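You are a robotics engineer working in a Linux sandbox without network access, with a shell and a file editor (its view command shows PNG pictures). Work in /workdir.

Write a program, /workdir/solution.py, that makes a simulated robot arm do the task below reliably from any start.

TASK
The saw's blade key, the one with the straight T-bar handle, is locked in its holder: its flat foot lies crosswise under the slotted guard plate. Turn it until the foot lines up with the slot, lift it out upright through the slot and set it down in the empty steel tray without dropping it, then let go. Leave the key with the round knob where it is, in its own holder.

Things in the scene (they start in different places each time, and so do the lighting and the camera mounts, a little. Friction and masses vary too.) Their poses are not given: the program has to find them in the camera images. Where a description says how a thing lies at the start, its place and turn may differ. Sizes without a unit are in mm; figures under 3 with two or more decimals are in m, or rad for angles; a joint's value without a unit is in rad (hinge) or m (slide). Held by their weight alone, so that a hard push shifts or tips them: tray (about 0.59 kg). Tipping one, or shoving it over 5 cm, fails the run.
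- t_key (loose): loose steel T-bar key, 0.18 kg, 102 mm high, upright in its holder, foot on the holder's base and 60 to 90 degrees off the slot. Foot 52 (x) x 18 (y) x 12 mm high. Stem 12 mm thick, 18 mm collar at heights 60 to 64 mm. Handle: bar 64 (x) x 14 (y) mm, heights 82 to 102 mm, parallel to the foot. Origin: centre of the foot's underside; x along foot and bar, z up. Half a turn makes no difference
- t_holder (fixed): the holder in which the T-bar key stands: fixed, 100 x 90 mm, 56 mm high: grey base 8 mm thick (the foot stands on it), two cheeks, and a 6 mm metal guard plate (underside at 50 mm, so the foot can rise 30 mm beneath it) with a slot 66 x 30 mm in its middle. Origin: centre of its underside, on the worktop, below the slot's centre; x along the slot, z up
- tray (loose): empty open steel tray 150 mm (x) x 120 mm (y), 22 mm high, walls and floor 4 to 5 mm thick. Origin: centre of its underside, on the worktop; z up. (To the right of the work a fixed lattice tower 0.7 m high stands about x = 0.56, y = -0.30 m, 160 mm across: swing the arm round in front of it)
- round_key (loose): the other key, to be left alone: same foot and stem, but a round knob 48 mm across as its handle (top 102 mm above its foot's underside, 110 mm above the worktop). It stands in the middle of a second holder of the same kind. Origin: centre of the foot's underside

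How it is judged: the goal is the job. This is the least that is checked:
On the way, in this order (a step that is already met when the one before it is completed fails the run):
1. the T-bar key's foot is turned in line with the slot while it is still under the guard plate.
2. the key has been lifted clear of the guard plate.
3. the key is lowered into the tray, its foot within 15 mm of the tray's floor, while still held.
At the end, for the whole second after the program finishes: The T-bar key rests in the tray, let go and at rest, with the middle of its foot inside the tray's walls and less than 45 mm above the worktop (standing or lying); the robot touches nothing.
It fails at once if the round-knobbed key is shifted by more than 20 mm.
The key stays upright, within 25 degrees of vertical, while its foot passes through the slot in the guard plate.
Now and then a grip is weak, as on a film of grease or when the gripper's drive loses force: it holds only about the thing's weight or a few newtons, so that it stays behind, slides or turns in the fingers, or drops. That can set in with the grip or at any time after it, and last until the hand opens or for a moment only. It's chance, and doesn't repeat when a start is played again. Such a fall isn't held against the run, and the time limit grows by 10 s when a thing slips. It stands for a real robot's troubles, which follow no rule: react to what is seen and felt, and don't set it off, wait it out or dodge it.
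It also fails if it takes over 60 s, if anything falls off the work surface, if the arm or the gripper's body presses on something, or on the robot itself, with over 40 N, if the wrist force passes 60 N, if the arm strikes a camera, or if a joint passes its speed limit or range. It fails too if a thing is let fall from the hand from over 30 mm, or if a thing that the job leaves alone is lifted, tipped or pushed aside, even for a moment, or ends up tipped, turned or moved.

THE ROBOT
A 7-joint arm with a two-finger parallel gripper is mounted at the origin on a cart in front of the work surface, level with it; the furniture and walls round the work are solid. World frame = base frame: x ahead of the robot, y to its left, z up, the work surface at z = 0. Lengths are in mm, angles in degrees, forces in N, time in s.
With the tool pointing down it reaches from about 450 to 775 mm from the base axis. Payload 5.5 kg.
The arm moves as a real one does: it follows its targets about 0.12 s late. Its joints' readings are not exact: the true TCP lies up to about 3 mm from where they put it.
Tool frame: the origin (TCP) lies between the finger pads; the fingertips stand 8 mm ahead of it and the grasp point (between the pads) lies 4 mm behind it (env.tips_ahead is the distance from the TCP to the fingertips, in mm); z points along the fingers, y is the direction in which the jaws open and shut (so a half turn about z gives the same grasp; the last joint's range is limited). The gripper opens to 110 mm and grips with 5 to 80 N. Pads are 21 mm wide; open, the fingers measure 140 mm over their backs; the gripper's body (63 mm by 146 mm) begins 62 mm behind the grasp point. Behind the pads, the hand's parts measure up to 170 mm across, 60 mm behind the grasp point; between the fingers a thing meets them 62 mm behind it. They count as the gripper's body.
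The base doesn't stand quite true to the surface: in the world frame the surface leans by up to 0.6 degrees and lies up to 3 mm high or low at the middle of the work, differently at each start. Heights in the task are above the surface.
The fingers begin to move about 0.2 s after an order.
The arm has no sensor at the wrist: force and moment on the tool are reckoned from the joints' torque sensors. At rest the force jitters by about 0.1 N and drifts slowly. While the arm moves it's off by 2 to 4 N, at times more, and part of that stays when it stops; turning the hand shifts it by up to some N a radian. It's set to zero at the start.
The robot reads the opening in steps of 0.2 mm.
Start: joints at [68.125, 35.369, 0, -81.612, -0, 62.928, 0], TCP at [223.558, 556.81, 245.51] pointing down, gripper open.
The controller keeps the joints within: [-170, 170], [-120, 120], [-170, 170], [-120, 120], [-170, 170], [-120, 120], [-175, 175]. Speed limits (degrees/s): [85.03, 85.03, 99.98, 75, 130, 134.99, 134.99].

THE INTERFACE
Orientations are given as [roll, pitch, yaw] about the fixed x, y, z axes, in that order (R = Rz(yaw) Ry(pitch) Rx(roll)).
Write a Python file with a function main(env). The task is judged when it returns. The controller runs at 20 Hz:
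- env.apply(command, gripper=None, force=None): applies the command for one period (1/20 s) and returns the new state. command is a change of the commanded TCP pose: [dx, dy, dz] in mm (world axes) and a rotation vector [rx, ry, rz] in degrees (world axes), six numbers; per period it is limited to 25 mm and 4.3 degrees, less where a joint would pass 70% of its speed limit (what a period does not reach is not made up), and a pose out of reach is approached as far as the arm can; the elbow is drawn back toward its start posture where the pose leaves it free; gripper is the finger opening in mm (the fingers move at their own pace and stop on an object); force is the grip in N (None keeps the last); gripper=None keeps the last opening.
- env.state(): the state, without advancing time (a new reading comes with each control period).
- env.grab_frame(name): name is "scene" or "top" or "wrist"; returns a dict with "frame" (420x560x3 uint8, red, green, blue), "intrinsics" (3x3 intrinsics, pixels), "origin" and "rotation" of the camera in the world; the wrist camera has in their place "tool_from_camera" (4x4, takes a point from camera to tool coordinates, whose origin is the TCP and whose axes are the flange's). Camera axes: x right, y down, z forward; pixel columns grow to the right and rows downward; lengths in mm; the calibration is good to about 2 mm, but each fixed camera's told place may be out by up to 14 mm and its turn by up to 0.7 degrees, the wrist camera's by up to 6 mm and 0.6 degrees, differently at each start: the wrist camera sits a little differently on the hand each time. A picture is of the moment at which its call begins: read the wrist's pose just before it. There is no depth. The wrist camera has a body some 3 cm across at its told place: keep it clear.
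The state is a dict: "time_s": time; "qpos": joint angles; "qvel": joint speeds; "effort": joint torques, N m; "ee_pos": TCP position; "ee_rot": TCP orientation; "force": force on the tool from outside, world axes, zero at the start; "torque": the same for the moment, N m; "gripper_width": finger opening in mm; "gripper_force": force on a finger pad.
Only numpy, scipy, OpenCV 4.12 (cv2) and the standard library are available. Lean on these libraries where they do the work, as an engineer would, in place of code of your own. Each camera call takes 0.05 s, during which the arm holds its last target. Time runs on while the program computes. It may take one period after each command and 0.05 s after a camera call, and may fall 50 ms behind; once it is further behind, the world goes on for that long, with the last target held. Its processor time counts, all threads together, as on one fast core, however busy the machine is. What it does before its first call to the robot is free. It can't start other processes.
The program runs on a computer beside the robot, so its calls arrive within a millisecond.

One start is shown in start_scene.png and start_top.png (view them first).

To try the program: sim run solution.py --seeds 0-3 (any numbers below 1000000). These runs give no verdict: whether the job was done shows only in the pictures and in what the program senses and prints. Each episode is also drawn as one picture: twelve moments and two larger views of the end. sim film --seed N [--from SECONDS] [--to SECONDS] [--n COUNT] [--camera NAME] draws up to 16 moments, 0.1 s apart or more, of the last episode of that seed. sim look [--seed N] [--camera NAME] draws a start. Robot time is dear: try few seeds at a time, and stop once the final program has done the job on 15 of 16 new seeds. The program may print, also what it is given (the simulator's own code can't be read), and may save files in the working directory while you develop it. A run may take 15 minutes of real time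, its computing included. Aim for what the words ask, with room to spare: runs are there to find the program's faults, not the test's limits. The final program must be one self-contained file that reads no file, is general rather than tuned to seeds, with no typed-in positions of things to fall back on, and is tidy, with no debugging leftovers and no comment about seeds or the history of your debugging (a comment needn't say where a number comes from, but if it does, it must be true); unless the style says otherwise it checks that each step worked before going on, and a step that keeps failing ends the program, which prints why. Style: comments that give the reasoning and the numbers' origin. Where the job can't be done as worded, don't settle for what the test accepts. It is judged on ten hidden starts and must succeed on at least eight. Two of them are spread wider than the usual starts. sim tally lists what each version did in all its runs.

View /workdir/start_scene.png

View /workdir/start_top.png

```bash
cd /workdir; ls -la; sim --help; sim run --help; sim look --help; sim film --help; python3 -V; nproc
```

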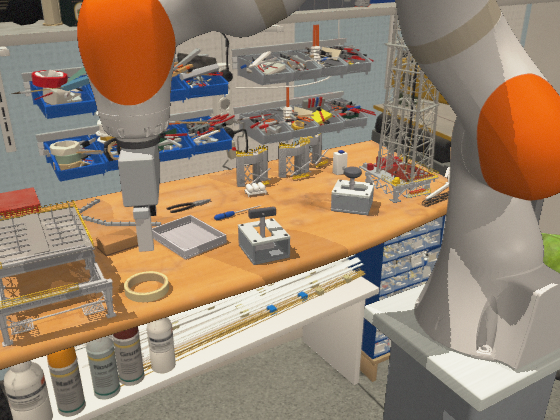

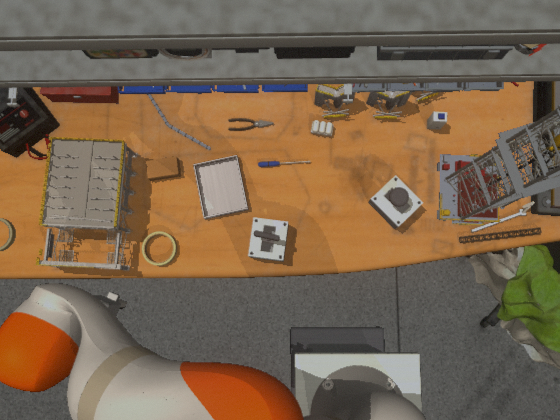

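```text
total 784
drwxr-xr-x  3 agent agent   4096 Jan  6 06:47 .
drwxr-xr-x 23 root  root    4096 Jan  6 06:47 ..
drwxr-xr-x  2 agent agent   4096 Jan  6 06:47 pics
-rw-r--r--  1 agent agent 418530 Jan  1  1970 start_scene.png
-rw-r--r--  1 agent agent 367961 Jan  1  1970 start_top.png
usage: sim [-h] {run,look,film,tally} ...

positional arguments:
  {run,look,film,tally}

options:
  -h, --help            show this help message and exit
usage: sim run [-h] [--seeds SEEDS] [--film] program

positional arguments:
  program

options:
  -h, --help     show this help message and exit
  --seeds SEEDS
  --film
usage: sim look [-h] [--seed SEED] [--camera CAMERA]

options:
  -h, --help       show this help message and exit
  --seed SEED
  --camera CAMERA
usage: sim film [-h] [--seed SEED] [--from START] [--to STOP] [--n N]
                [--camera CAMERA]

options:
  -h, --help       show this help message and exit
  --seed SEED
  --from START
  --to STOP
  --n N
  --camera CAMERA
Python 3.13.15
4
```

```bash
cd /workdir; ls pics; for s in 1 2 3 4 5 6; do sim look --seed $s --camera top; done; sim look --seed 1 --camera wrist; sim look --seed 1; ls pics; sim tally
```

```text
picture: /workdir/pics/look_1.png
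picture: /workdir/pics/look_2.png
picture: /workdir/pics/look_3.png
picture: /workdir/pics/look_4.png
picture: /workdir/pics/look_5.png
picture: /workdir/pics/look_6.png
picture: /workdir/pics/look_7.png
picture: /workdir/pics/look_8.png
look_1.png
look_2.png
look_3.png
look_4.png
look_5.png
look_6.png
look_7.png
look_8.png
no runs yet
```

```bash
cd /workdir; python3 -c "
import cv2,numpy as np
im=[cv2.imread(f'pics/look_{i}.png') for i in range(1,9)]
print([i.shape for i in im])
im=[cv2.resize(i,(560,420)) for i in im]
cv2.imwrite('m.png',np.vstack([np.hstack(im[i:i+2]) for i in range(0,8,2)]))"
```

View /workdir/m.png

```text
[(420, 560, 3), (420, 560, 3), (420, 560, 3), (420, 560, 3), (420, 560, 3), (420, 560, 3), (420, 560, 3), (420, 560, 3)]
```

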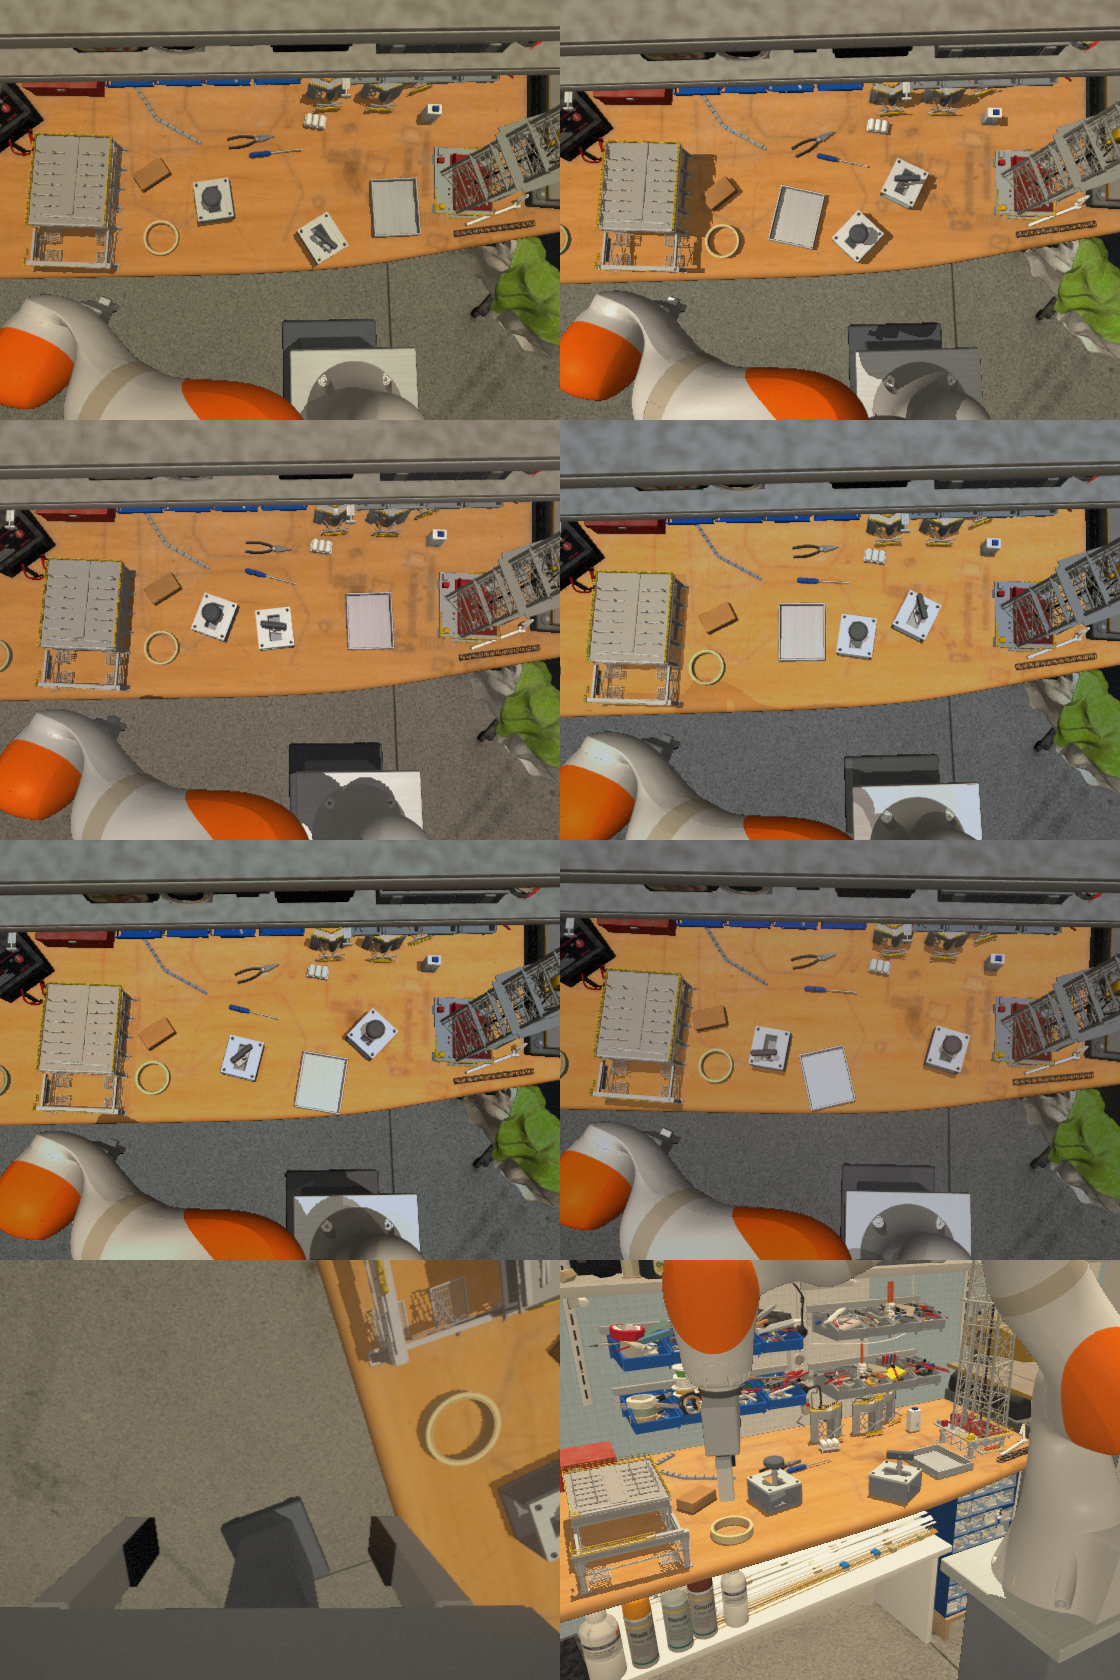

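```bash
cd /workdir; mkdir -p d; cat > probe.py <<'E'
import numpy as np, pickle, cv2
np.set_printoptions(precision=3,suppress=True)
def main(env):
    print(env.state(), env.tips_ahead, [a for a in dir(env) if not a.startswith('_')])
    for n in ("scene","top","wrist"):
        f=env.grab_frame(n)
        print(n,{k:v for k,v in f.items() if k!='frame'})
        pickle.dump(f,open(f'd/p_{n}.pkl','wb'))
E
sim run probe.py --seeds 1; ls d
```

```text
seed 1: ran (1.45 s)
  peaks (forces smoothed over 0.04 s; joint_speed as a share of its limit): {'wrist_N': 0.02, 'joint_speed': 0.0}
  printed:
    {'time_s': 0.0, 'qpos': array([ 68.125,  35.369,   0.   , -81.612,   0.   ,  62.928,  -0.   ]), 'qvel': array([-0.036, -0.006,  0.046,  0.031,  0.012,  0.03 ,  0.017]), 'effort': array([ -0.482, -60.079,  -0.714,  24.762,  -0.642,   0.012,   0.023]), 'ee_pos': array([223.555, 556.808, 245.507]), 'ee_rot': array([ 180.   ,    0.091, -111.875]), 'force': array([0., 0., 0.]), 'torque': array([ 0.004, -0.01 ,  0.003]), 'gripper_force': 0.0, 'gripper_width': 110.594} 8.0 ['Unreachable', 'apply', 'grab_frame', 'state', 'tips_ahead']
    scene {'intrinsics': array([[574.457,   0.   , 273.641],
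           [  0.   , 574.457, 213.585],
           [  0.   ,   0.   ,   1.   ]]), 'origin': array([-573.249,  809.465,  636.513]), 'rotation': array([-115.613,    0.235, -119.288])}
    top {'intrinsics': array([[515.544,   0.   , 285.325],
           [  0.   , 515.544, 213.712],
           [  0.   ,   0.   ,   1.   ]]), 'origin': array([ 335.341,  183.835, 1334.217]), 'rotation': array([-173.458,    0.014,  -91.083])}
    wrist {'intrinsics': array([[295.923,   0.   , 281.107],
           [  0.   , 295.923, 207.642],
           [  0.   ,   0.   ,   1.   ]]), 'tool_from_camera': array([[  -0.002,    0.954,    0.298,  -76.705],
           [  -1.   ,   -0.002,   -0.   ,   -5.793],
           [   0.   ,   -0.298,    0.954, -129.259],
           [   0.   ,    0.   ,    0.   ,    1.   ]])}
1 run
p_scene.pkl
p_top.pkl
p_wrist.pkl
```

```bash
cd /workdir; cat > rect.py <<'E'
import numpy as np,cv2,pickle
from scipy.spatial.transform import Rotation as Rot
f=pickle.load(open('d/p_top.pkl','rb'))
R=Rot.from_euler('xyz',f['rotation'],degrees=True).as_matrix();K=f['intrinsics'];o=f['origin']
def ortho(img,z,s=1.0):
    xs=np.arange(900,380,-s);ys=np.arange(750,-450,-s)
    Y,X=np.meshgrid(ys,xs);P=np.stack([X,Y,X*0+z],-1)
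    c=(P-o)@R@K.T
    return cv2.remap(img,(c[...,0]/c[...,2]).astype('f4'),(c[...,1]/c[...,2]).astype('f4'),cv2.INTER_CUBIC)
a=ortho(f['frame'][...,::-1].copy(),0)
for y in range(-400,750,100): cv2.putText(a,str(y),(750-y,515),0,.4,(255,255,255));cv2.line(a,(750-y,490),(750-y,505),(255,255,255))
for x in range(400,900,100): cv2.putText(a,str(x),(0,900-x),0,.4,(255,255,255));cv2.line(a,(0,900-x),(40,900-x),(255,255,255))
b=[cv2.resize(cv2.imread(f'pics/look_{i}.png')[130:280,140:440],None,fx=2,fy=2,interpolation=cv2.INTER_CUBIC) for i in (2,3,5,6)]
cv2.imwrite('m.png',np.vstack([a,np.hstack(b[:2]),np.hstack(b[2:])]))
E
python3 rect.py
```

View /workdir/m.png

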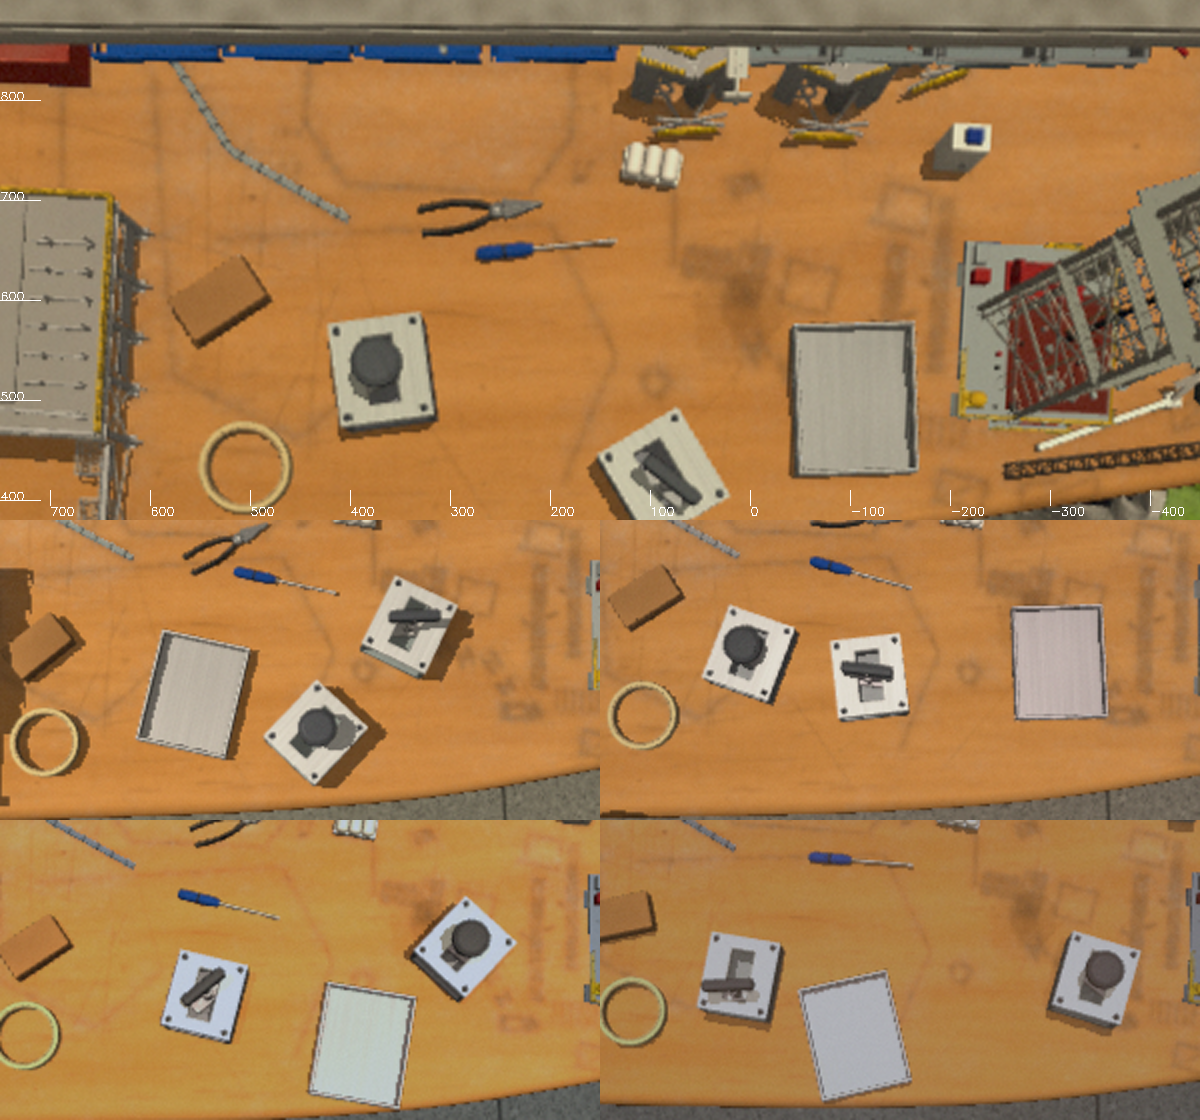

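```bash
cd /workdir; cat > base.py <<'E'
import numpy as np, cv2, pickle
from scipy.spatial.transform import Rotation as Rot
np.set_printoptions(precision=2,suppress=True,linewidth=160)
def rpy(a): return Rot.from_euler('xyz',a,degrees=True).as_matrix()
def down(yaw): return rpy([180,0,yaw])
class View:
    def __init__(s,img,K,R,o): s.img,s.K,s.R,s.o=img,K,R,o
    def px(s,P):
        c=(P-s.o)@s.R@s.K.T
        return c[...,:2]/c[...,2:]
    def plan(s,xs,ys,z):
        X,Y=np.meshgrid(xs,ys)
        uv=s.px(np.stack([X,Y,np.full_like(X,z)],-1)).astype('f4')
        return cv2.remap(s.img,uv,None,cv2.INTER_LINEAR,borderMode=cv2.BORDER_REPLICATE)
def match(view,z,paint,half,n,step=3.):
    xs=np.arange(280,820,step);ys=np.arange(-320,640,step)
    b=view.plan(xs,ys,z)[...,2].astype('f4')
    r=int(half/step);g=np.arange(-r,r+1)*step;X,Y=np.meshgrid(g,g)
    best=np.full((len(ys)-2*r,len(xs)-2*r),-1.);ang=best*0
    for a in np.arange(0,180,5.):
        c,s=np.cos(np.radians(a)),np.sin(np.radians(a))
        t,m=paint(np.abs(c*X+s*Y),np.abs(-s*X+c*Y))
        sc=cv2.matchTemplate(b,t.astype('f4'),cv2.TM_CCOEFF_NORMED,mask=m.astype('f4'))
        sc=np.nan_to_num(sc,posinf=0,neginf=0)
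        ang[sc>best]=a;best=np.maximum(best,sc)
    out=[]
    for _ in range(n):
        i,j=np.unravel_index(best.argmax(),best.shape)
        out.append((xs[j+r],ys[i+r],ang[i,j],best[i,j]))
        cv2.circle(best,(int(j),int(i)),int(80/step),-1,-1)
    return out
def p_holder(u,v):
    return (u<50)&(v<45)&~((u<33)&(v<15))&(np.hypot(u,v)>22)&(np.hypot(u-40,v-35)>4),(u<60)&(v<55)
def p_tray(u,v):
    return (u<75)&(v<60),(u<87)&(v<72)
def survey(v):
    H=match(v,56,p_holder,82,3);T=match(v,22,p_tray,114,2)
    k=[]
    for h in H[:2]:
        g=np.arange(-20,21,2.);p=v.plan(h[0]+g,h[1]+g,108)[...,2].astype(float)
        X,Y=np.meshgrid(g,g);k.append(np.percentile(p[np.hypot(X,Y)<19],85))
    return H,T,k
if __name__=='__main__':
    import time
    f=pickle.load(open('d/p_top.pkl','rb'))
    for n in [f'pics/look_{i}.png' for i in range(1,7)]+['start_top.png']:
        t=time.time();H,T,k=survey(View(cv2.imread(n)[...,::-1].copy(),f['intrinsics'],rpy(f['rotation']),f['origin']))
        print(np.array(H).tolist().__len__(),np.array(H).ravel(),np.array(T).ravel(),k,round(time.time()-t,2))
E
python3 base.py
```

```text
3 [421.    91.    30.     0.86 523.   364.    10.     0.85 469.   -89.    90.     0.48] [ 499.   -101.      0.      0.84  445.     88.     30.      0.45] [np.float64(147.0), np.float64(79.0)] 2.92
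3 [427.   154.   135.     0.82 559.    31.   150.     0.77 451.   304.    75.     0.49] [481.   310.   165.     0.82 562.    43.   155.     0.44] [np.float64(83.0), np.float64(93.19999999999999)] 2.34
3 [532.   361.   160.     0.84 499.   208.     5.     0.81 484.   -26.    90.     0.45] [517.   -35.     0.     0.9  502.   190.    90.     0.45] [np.float64(77.0), np.float64(140.0)] 2.32
3 [478.   154.   170.     0.88 529.     1.   150.     0.79 463.   289.    90.     0.45] [496.   295.     0.     0.89 544.   -20.   155.     0.43] [np.float64(83.0), np.float64(125.19999999999999)] 2.82
3 [532.   -38.   135.     0.85 475.   292.   165.     0.81 388.   100.    80.     0.47] [412.    91.   170.     0.85 481.   322.    75.     0.44] [np.float64(77.0), np.float64(176.0)] 2.46
3 [490.   -77.   160.     0.84 502.   373.   170.     0.78 439.   232.   100.     0.46] [427.   229.    10.     0.87 529.   388.   170.     0.43] [np.float64(80.0), np.float64(182.0)] 3.02
3 [421.   226.   170.     0.85 511.   -98.    45.     0.82 532.   334.   100.     0.49] [562.   349.    10.     0.81 412.   235.     0.     0.44] [np.float64(82.19999999999999), np.float64(78.0)] 2.42
```

```bash
cd /workdir; cp base.py col.py; sed -i '/^if __name__/,$d' col.py; cat >> col.py <<'E'
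def wrap(a): return (a+180)%360-180
def main(env):
    f=env.grab_frame('top');tag=int(abs(f['origin'][0]*1000))%10000
    pickle.dump(f,open(f'd/top_{tag}.pkl','wb'))
    v=View(f['frame'],f['intrinsics'],rpy(f['rotation']),f['origin'])
    H,T,k=survey(v);print(tag,np.array(H[:2]),k)
    o=int(np.argmax(k));h=H[o];r=H[1-o]
    s=env.state();st={'p':s['ee_pos'].copy(),'y':s['ee_rot'][2]}
    env.apply([0,0,0,*(Rot.from_matrix(down(st['y'])@rpy(s['ee_rot']).T).as_rotvec(degrees=True))])
    log=[]
    def move(p,y):
        p=np.array(p,float);d=p-st['p'];dy=y-st['y']
        n=int(max(np.linalg.norm(d)/300,abs(dy)/70,0.3)*1.5*20)+1
        u=np.linspace(0,1,n+1);u=np.diff(u*u*(3-2*u))
        for a in u:
            s=env.apply([*(d*a),0,0,dy*a]);log.append(s)
        st['p']=p;st['y']=y
        for i in range(10):
            s=env.apply([0]*6);log.append(s)
        print(round(s['time_s'],2),s['ee_pos']-p,s['ee_rot'],y,s['qpos'],s['force'],[round(float(np.linalg.norm(l['ee_pos']-p)),2) for l in log[-10:]])
    fr=[]
    def snap():
        s=env.state();f=env.grab_frame('wrist');fr.append((s,f))
    y0=-180+np.degrees(np.arctan2(h[1],h[0]))
    move([h[0],h[1],210],y0-60);snap()
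    move([h[0],h[1],145],y0);snap()
    move([h[0],h[1],145],y0+60);snap()
    move([h[0],h[1],180],y0+120);snap()
    move([T[0][0],T[0][1],180],y0);snap()
    move([r[0],r[1],200],y0);snap()
    pickle.dump((fr,H,T,o,log),open(f'd/w_{tag}.pkl','wb'))
E
sim run col.py --seeds 6; sim run col.py --seeds 2
```

```text
seed 6: ran (15.7 s, 0.85 s of it while the program computed)
  peaks (forces smoothed over 0.04 s; joint_speed as a share of its limit): {'wrist_N': 1.46, 'joint_speed': 0.47}
  printed:
    9049 [[ 520.   -101.    165.      0.84]
     [ 508.    361.    170.      0.76]] [np.float64(80.0), np.float64(181.0)]
    3.45 [ 0. -0. -0.] [-180.    -0.   155.4] -204.60125965882193 [ 44.02  41.25 -13.79 -78.37  10.29  61.6   53.23] [ 1.97 -5.65 -0.  ] [1.66, 0.64, 0.23, 0.08, 0.03, 0.02, 0.01, 0.01, 0.01, 0.01]
    5.3 [0.   0.   0.01] [-180.     0.  -144.6] -144.60125965882193 [ 33.78  45.43   2.56 -80.47  -2.25  54.15   1.49] [ 0.09 -1.33  0.38] [0.72, 0.28, 0.11, 0.04, 0.02, 0.01, 0.0, 0.01, 0.01, 0.01]
    7.15 [0. 0. 0.] [-180.     0.   -84.6] -84.60125965882193 [ 28.59  45.86  10.79 -80.47  -9.49  54.55 -53.71] [-2.15  0.88  0.1 ] [0.02, 0.02, 0.02, 0.01, 0.01, 0.0, 0.01, 0.0, 0.01, 0.01]
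    9.0 [-0.    0.   -0.01] [180.    0.  -24.6] -24.60125965882193 [  25.86   43.56   15.22  -79.52  -12.24   58.53 -111.92] [-6.38 -0.95  0.19] [0.39, 0.17, 0.07, 0.03, 0.01, 0.01, 0.01, 0.0, 0.01, 0.01]
    12.15 [ 0.    0.01 -0.  ] [ 180.    -0.  -144.6] -144.60125965882193 [  35.17   28.45  -12.04 -105.54    7.83   46.81  -16.23] [ 1.45 -1.29  0.72] [0.52, 0.21, 0.09, 0.04, 0.02, 0.01, 0.01, 0.01, 0.01, 0.01]
    14.35 [-0.  0. -0.] [ 180.     0.  -144.6] -144.60125965882193 [ -4.07  30.94  -9.26 -97.26   6.    52.28 -51.11] [ 1.09 -1.46 -0.45] [2.27, 0.9, 0.34, 0.13, 0.05, 0.02, 0.01, 0.01, 0.0, 0.0]
seed 6 drawn, picture: /workdir/pics/film_2_6.png
1 run
seed 2: stopped at 5.08 s: the arm or the gripper's body pressed on something with over 40 N (arm wrist2 on rail_1_c5) (5.08 s, 0.78 s of it while the program computed)
  peaks (forces smoothed over 0.04 s; joint_speed as a share of its limit): {'wrist_N': 0.85, 'joint_speed': 0.3}
  printed:
    5175 [[454.   148.   135.     0.81]
     [592.    22.   150.     0.77]] [np.float64(83.0), np.float64(98.0)]
    4.67 [-0.15 -0.49  0.01] [-179.98    0.01  122.08] -237.87174431566956 [ 13.53  37.94 -17.15 -84.85  12.19  59.06  51.43] [-1.79  0.58  1.65] [1.28, 0.66, 0.4, 0.33, 0.37, 0.47, 0.53, 0.54, 0.52, 0.51]
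seed 2 drawn, picture: /workdir/pics/film_3_2.png
1 run
```

View /workdir/pics/film_3_2.png

```bash
cd /workdir; python3 -c "
import pickle,cv2,numpy as np
fr=pickle.load(open('d/w_9049.pkl','rb'))[0]
im=[f['frame'][...,::-1] for s,f in fr]
cv2.imwrite('m.png',np.vstack([np.hstack(im[i:i+2]) for i in range(0,6,2)]))
print(fr[0][1]['intrinsics'],fr[0][1]['tool_from_camera'])
for t in (9049,5175):
  f=pickle.load(open(f'd/top_{t}.pkl','rb'));print({k:v for k,v in f.items() if k!='frame'})
"
```

View /workdir/m.png

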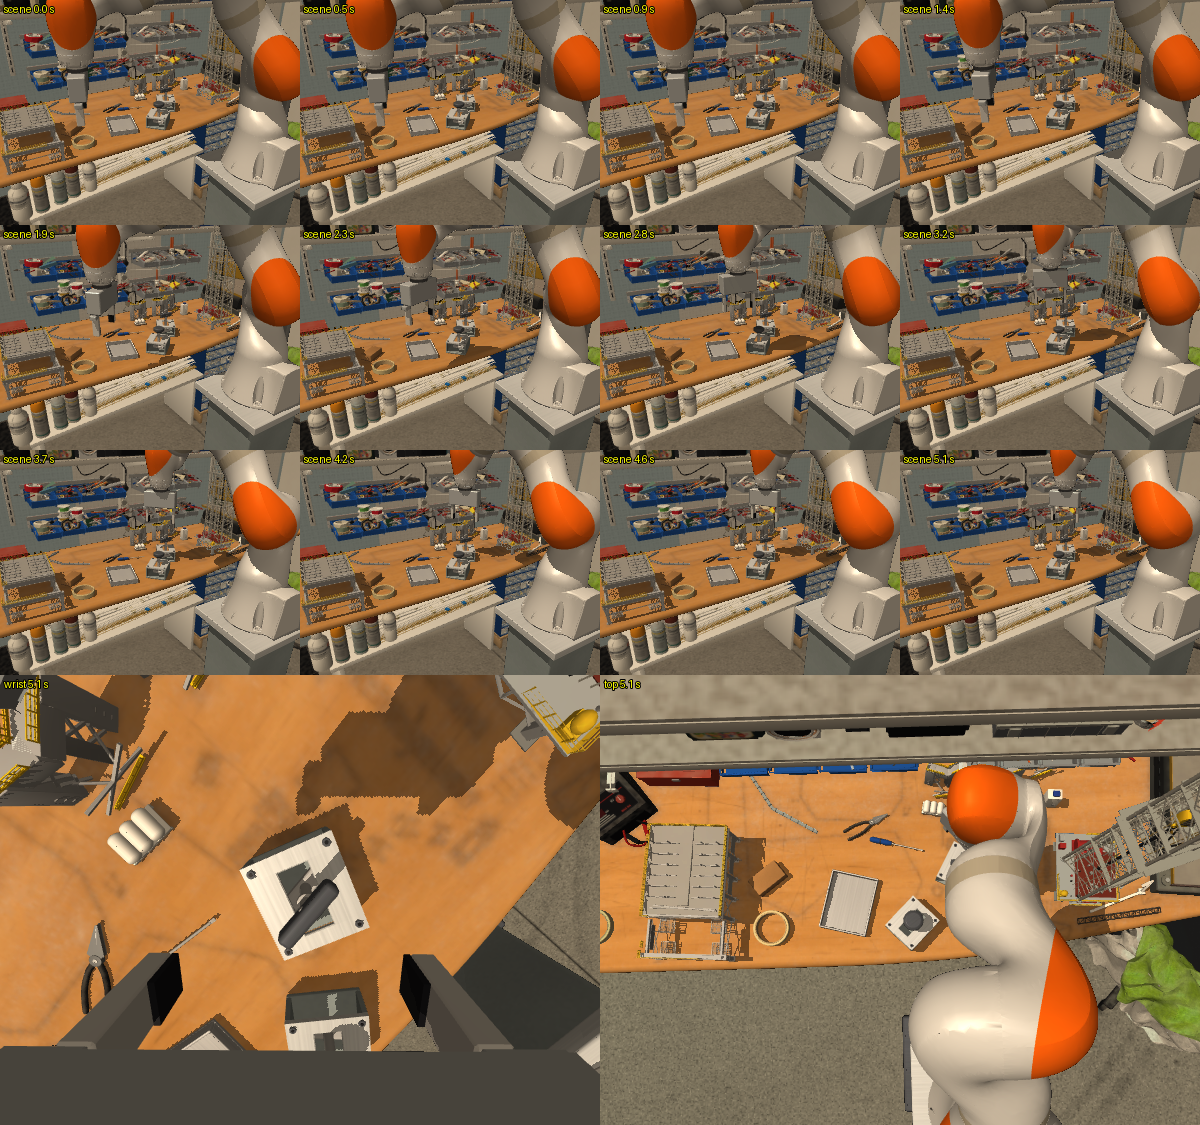

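```text
[[295.92287757   0.         281.10743932]
 [  0.         295.92287757 207.64226519]
 [  0.           0.           1.        ]] [[-1.63687927e-03  9.54419758e-01  2.98463139e-01 -7.67050305e+01]
 [-9.99998616e-01 -1.65113139e-03 -2.04395710e-04 -5.79288143e+00]
 [ 2.97722554e-04 -2.98463061e-01  9.54421140e-01 -1.29258887e+02]
 [ 0.00000000e+00  0.00000000e+00  0.00000000e+00  1.00000000e+00]]
{'intrinsics': array([[515.54409561,   0.        , 285.32518741],
       [  0.        , 515.54409561, 213.71177536],
       [  0.        ,   0.        ,   1.        ]]), 'origin': array([ 319.04995428,  159.78101127, 1368.72548713]), 'rotation': array([-1.72256985e+02, -4.58443699e-02, -8.84613726e+01])}
{'intrinsics': array([[515.54409561,   0.        , 285.32518741],
       [  0.        , 515.54409561, 213.71177536],
       [  0.        ,   0.        ,   1.        ]]), 'origin': array([ 315.17569788,  162.24808247, 1369.66770156]), 'rotation': array([-171.54058894,    0.92557568,  -91.74238569])}
```

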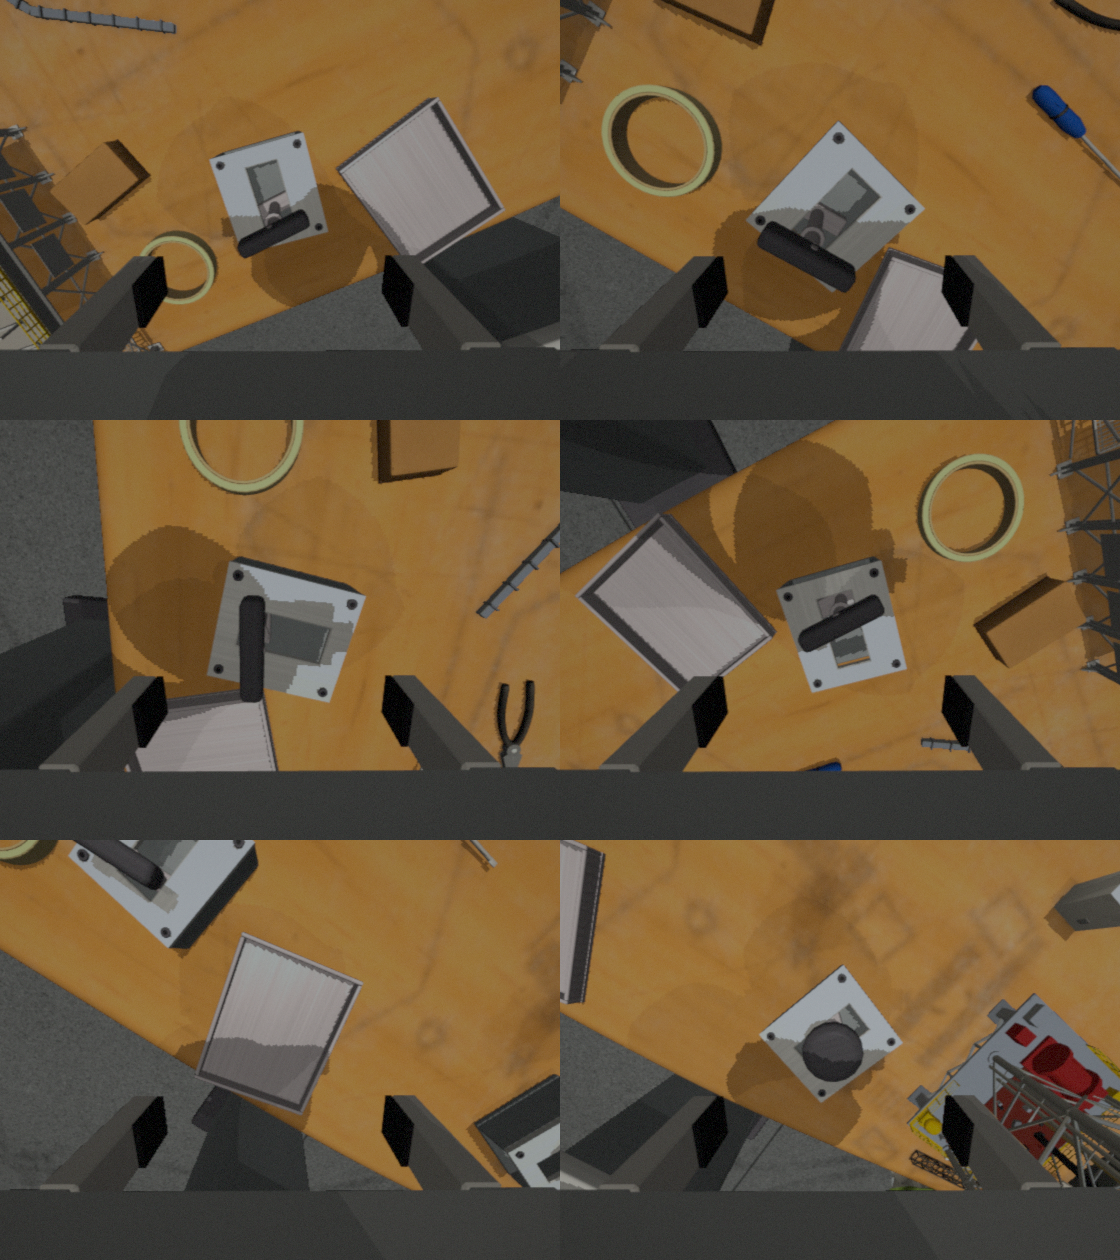

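```bash
cd /workdir; python3 -c "
import pickle,cv2,numpy as np
a=pickle.load(open('d/p_scene.pkl','rb'))['frame'][...,::-1]
b=pickle.load(open('d/p_top.pkl','rb'))['frame'][...,::-1]
cv2.imwrite('m.png',np.vstack([cv2.resize(a[:200],None,fx=2.5,fy=2.5,interpolation=cv2.INTER_CUBIC),cv2.resize(b[:140],None,fx=2.5,fy=2.5,interpolation=cv2.INTER_CUBIC)]))
"; sim film --seed 2 --from 4.0 --to 5.1 --n 2 --camera scene
```

View /workdir/m.png

```text
picture: /workdir/pics/part_0_2.png
```

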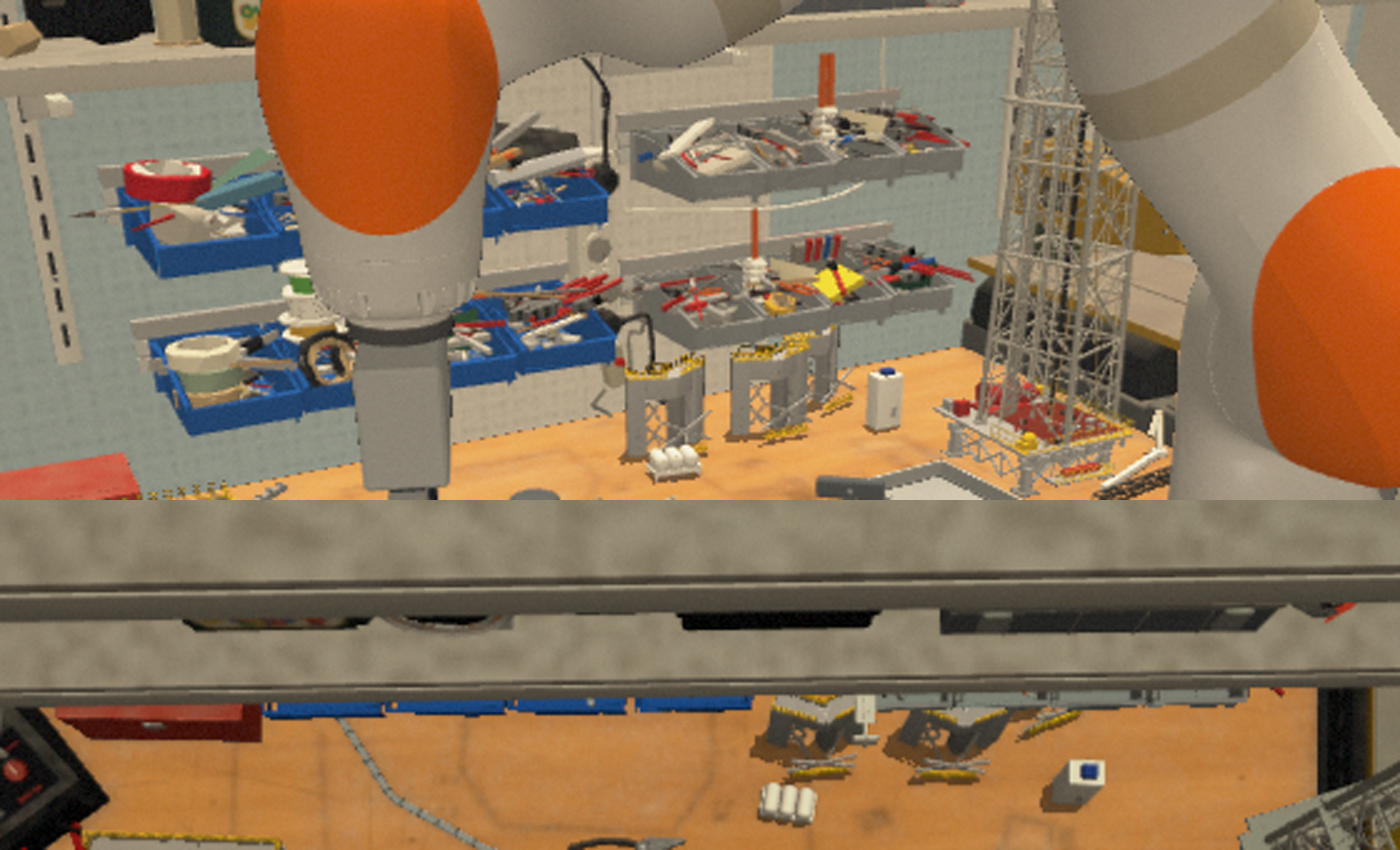

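```bash
cd /workdir; cat > t.py <<'E'
from base import *
def pl(n,a,b):
    f=pickle.load(open(f'd/p_{n}.pkl','rb'));R=rpy(f['rotation']);Ki=np.linalg.inv(f['intrinsics'])
    r=[R@Ki@np.array([p[0]/2.5,p[1]/2.5,1]) for p in (a,b)];N=np.cross(*r);return N,N@f['origin']
for s,t in ((((0,97),(1020,28)),((0,208),(1400,188))),(((0,68),(1020,6)),((0,193),(1400,173)))):
    A,a=pl('scene',*s);B,b=pl('top',*t)
    for y in (-200,100,400): print(np.linalg.solve(np.array([A,B,[0,1,0]]),[a,b,y]))
E
python3 t.py
```

```text
[ 672.94 -200.    458.42]
[673.35 100.   460.59]
[673.76 400.   462.77]
[ 675.11 -200.    480.49]
[675.66 100.   482.23]
[676.21 400.   483.96]
```

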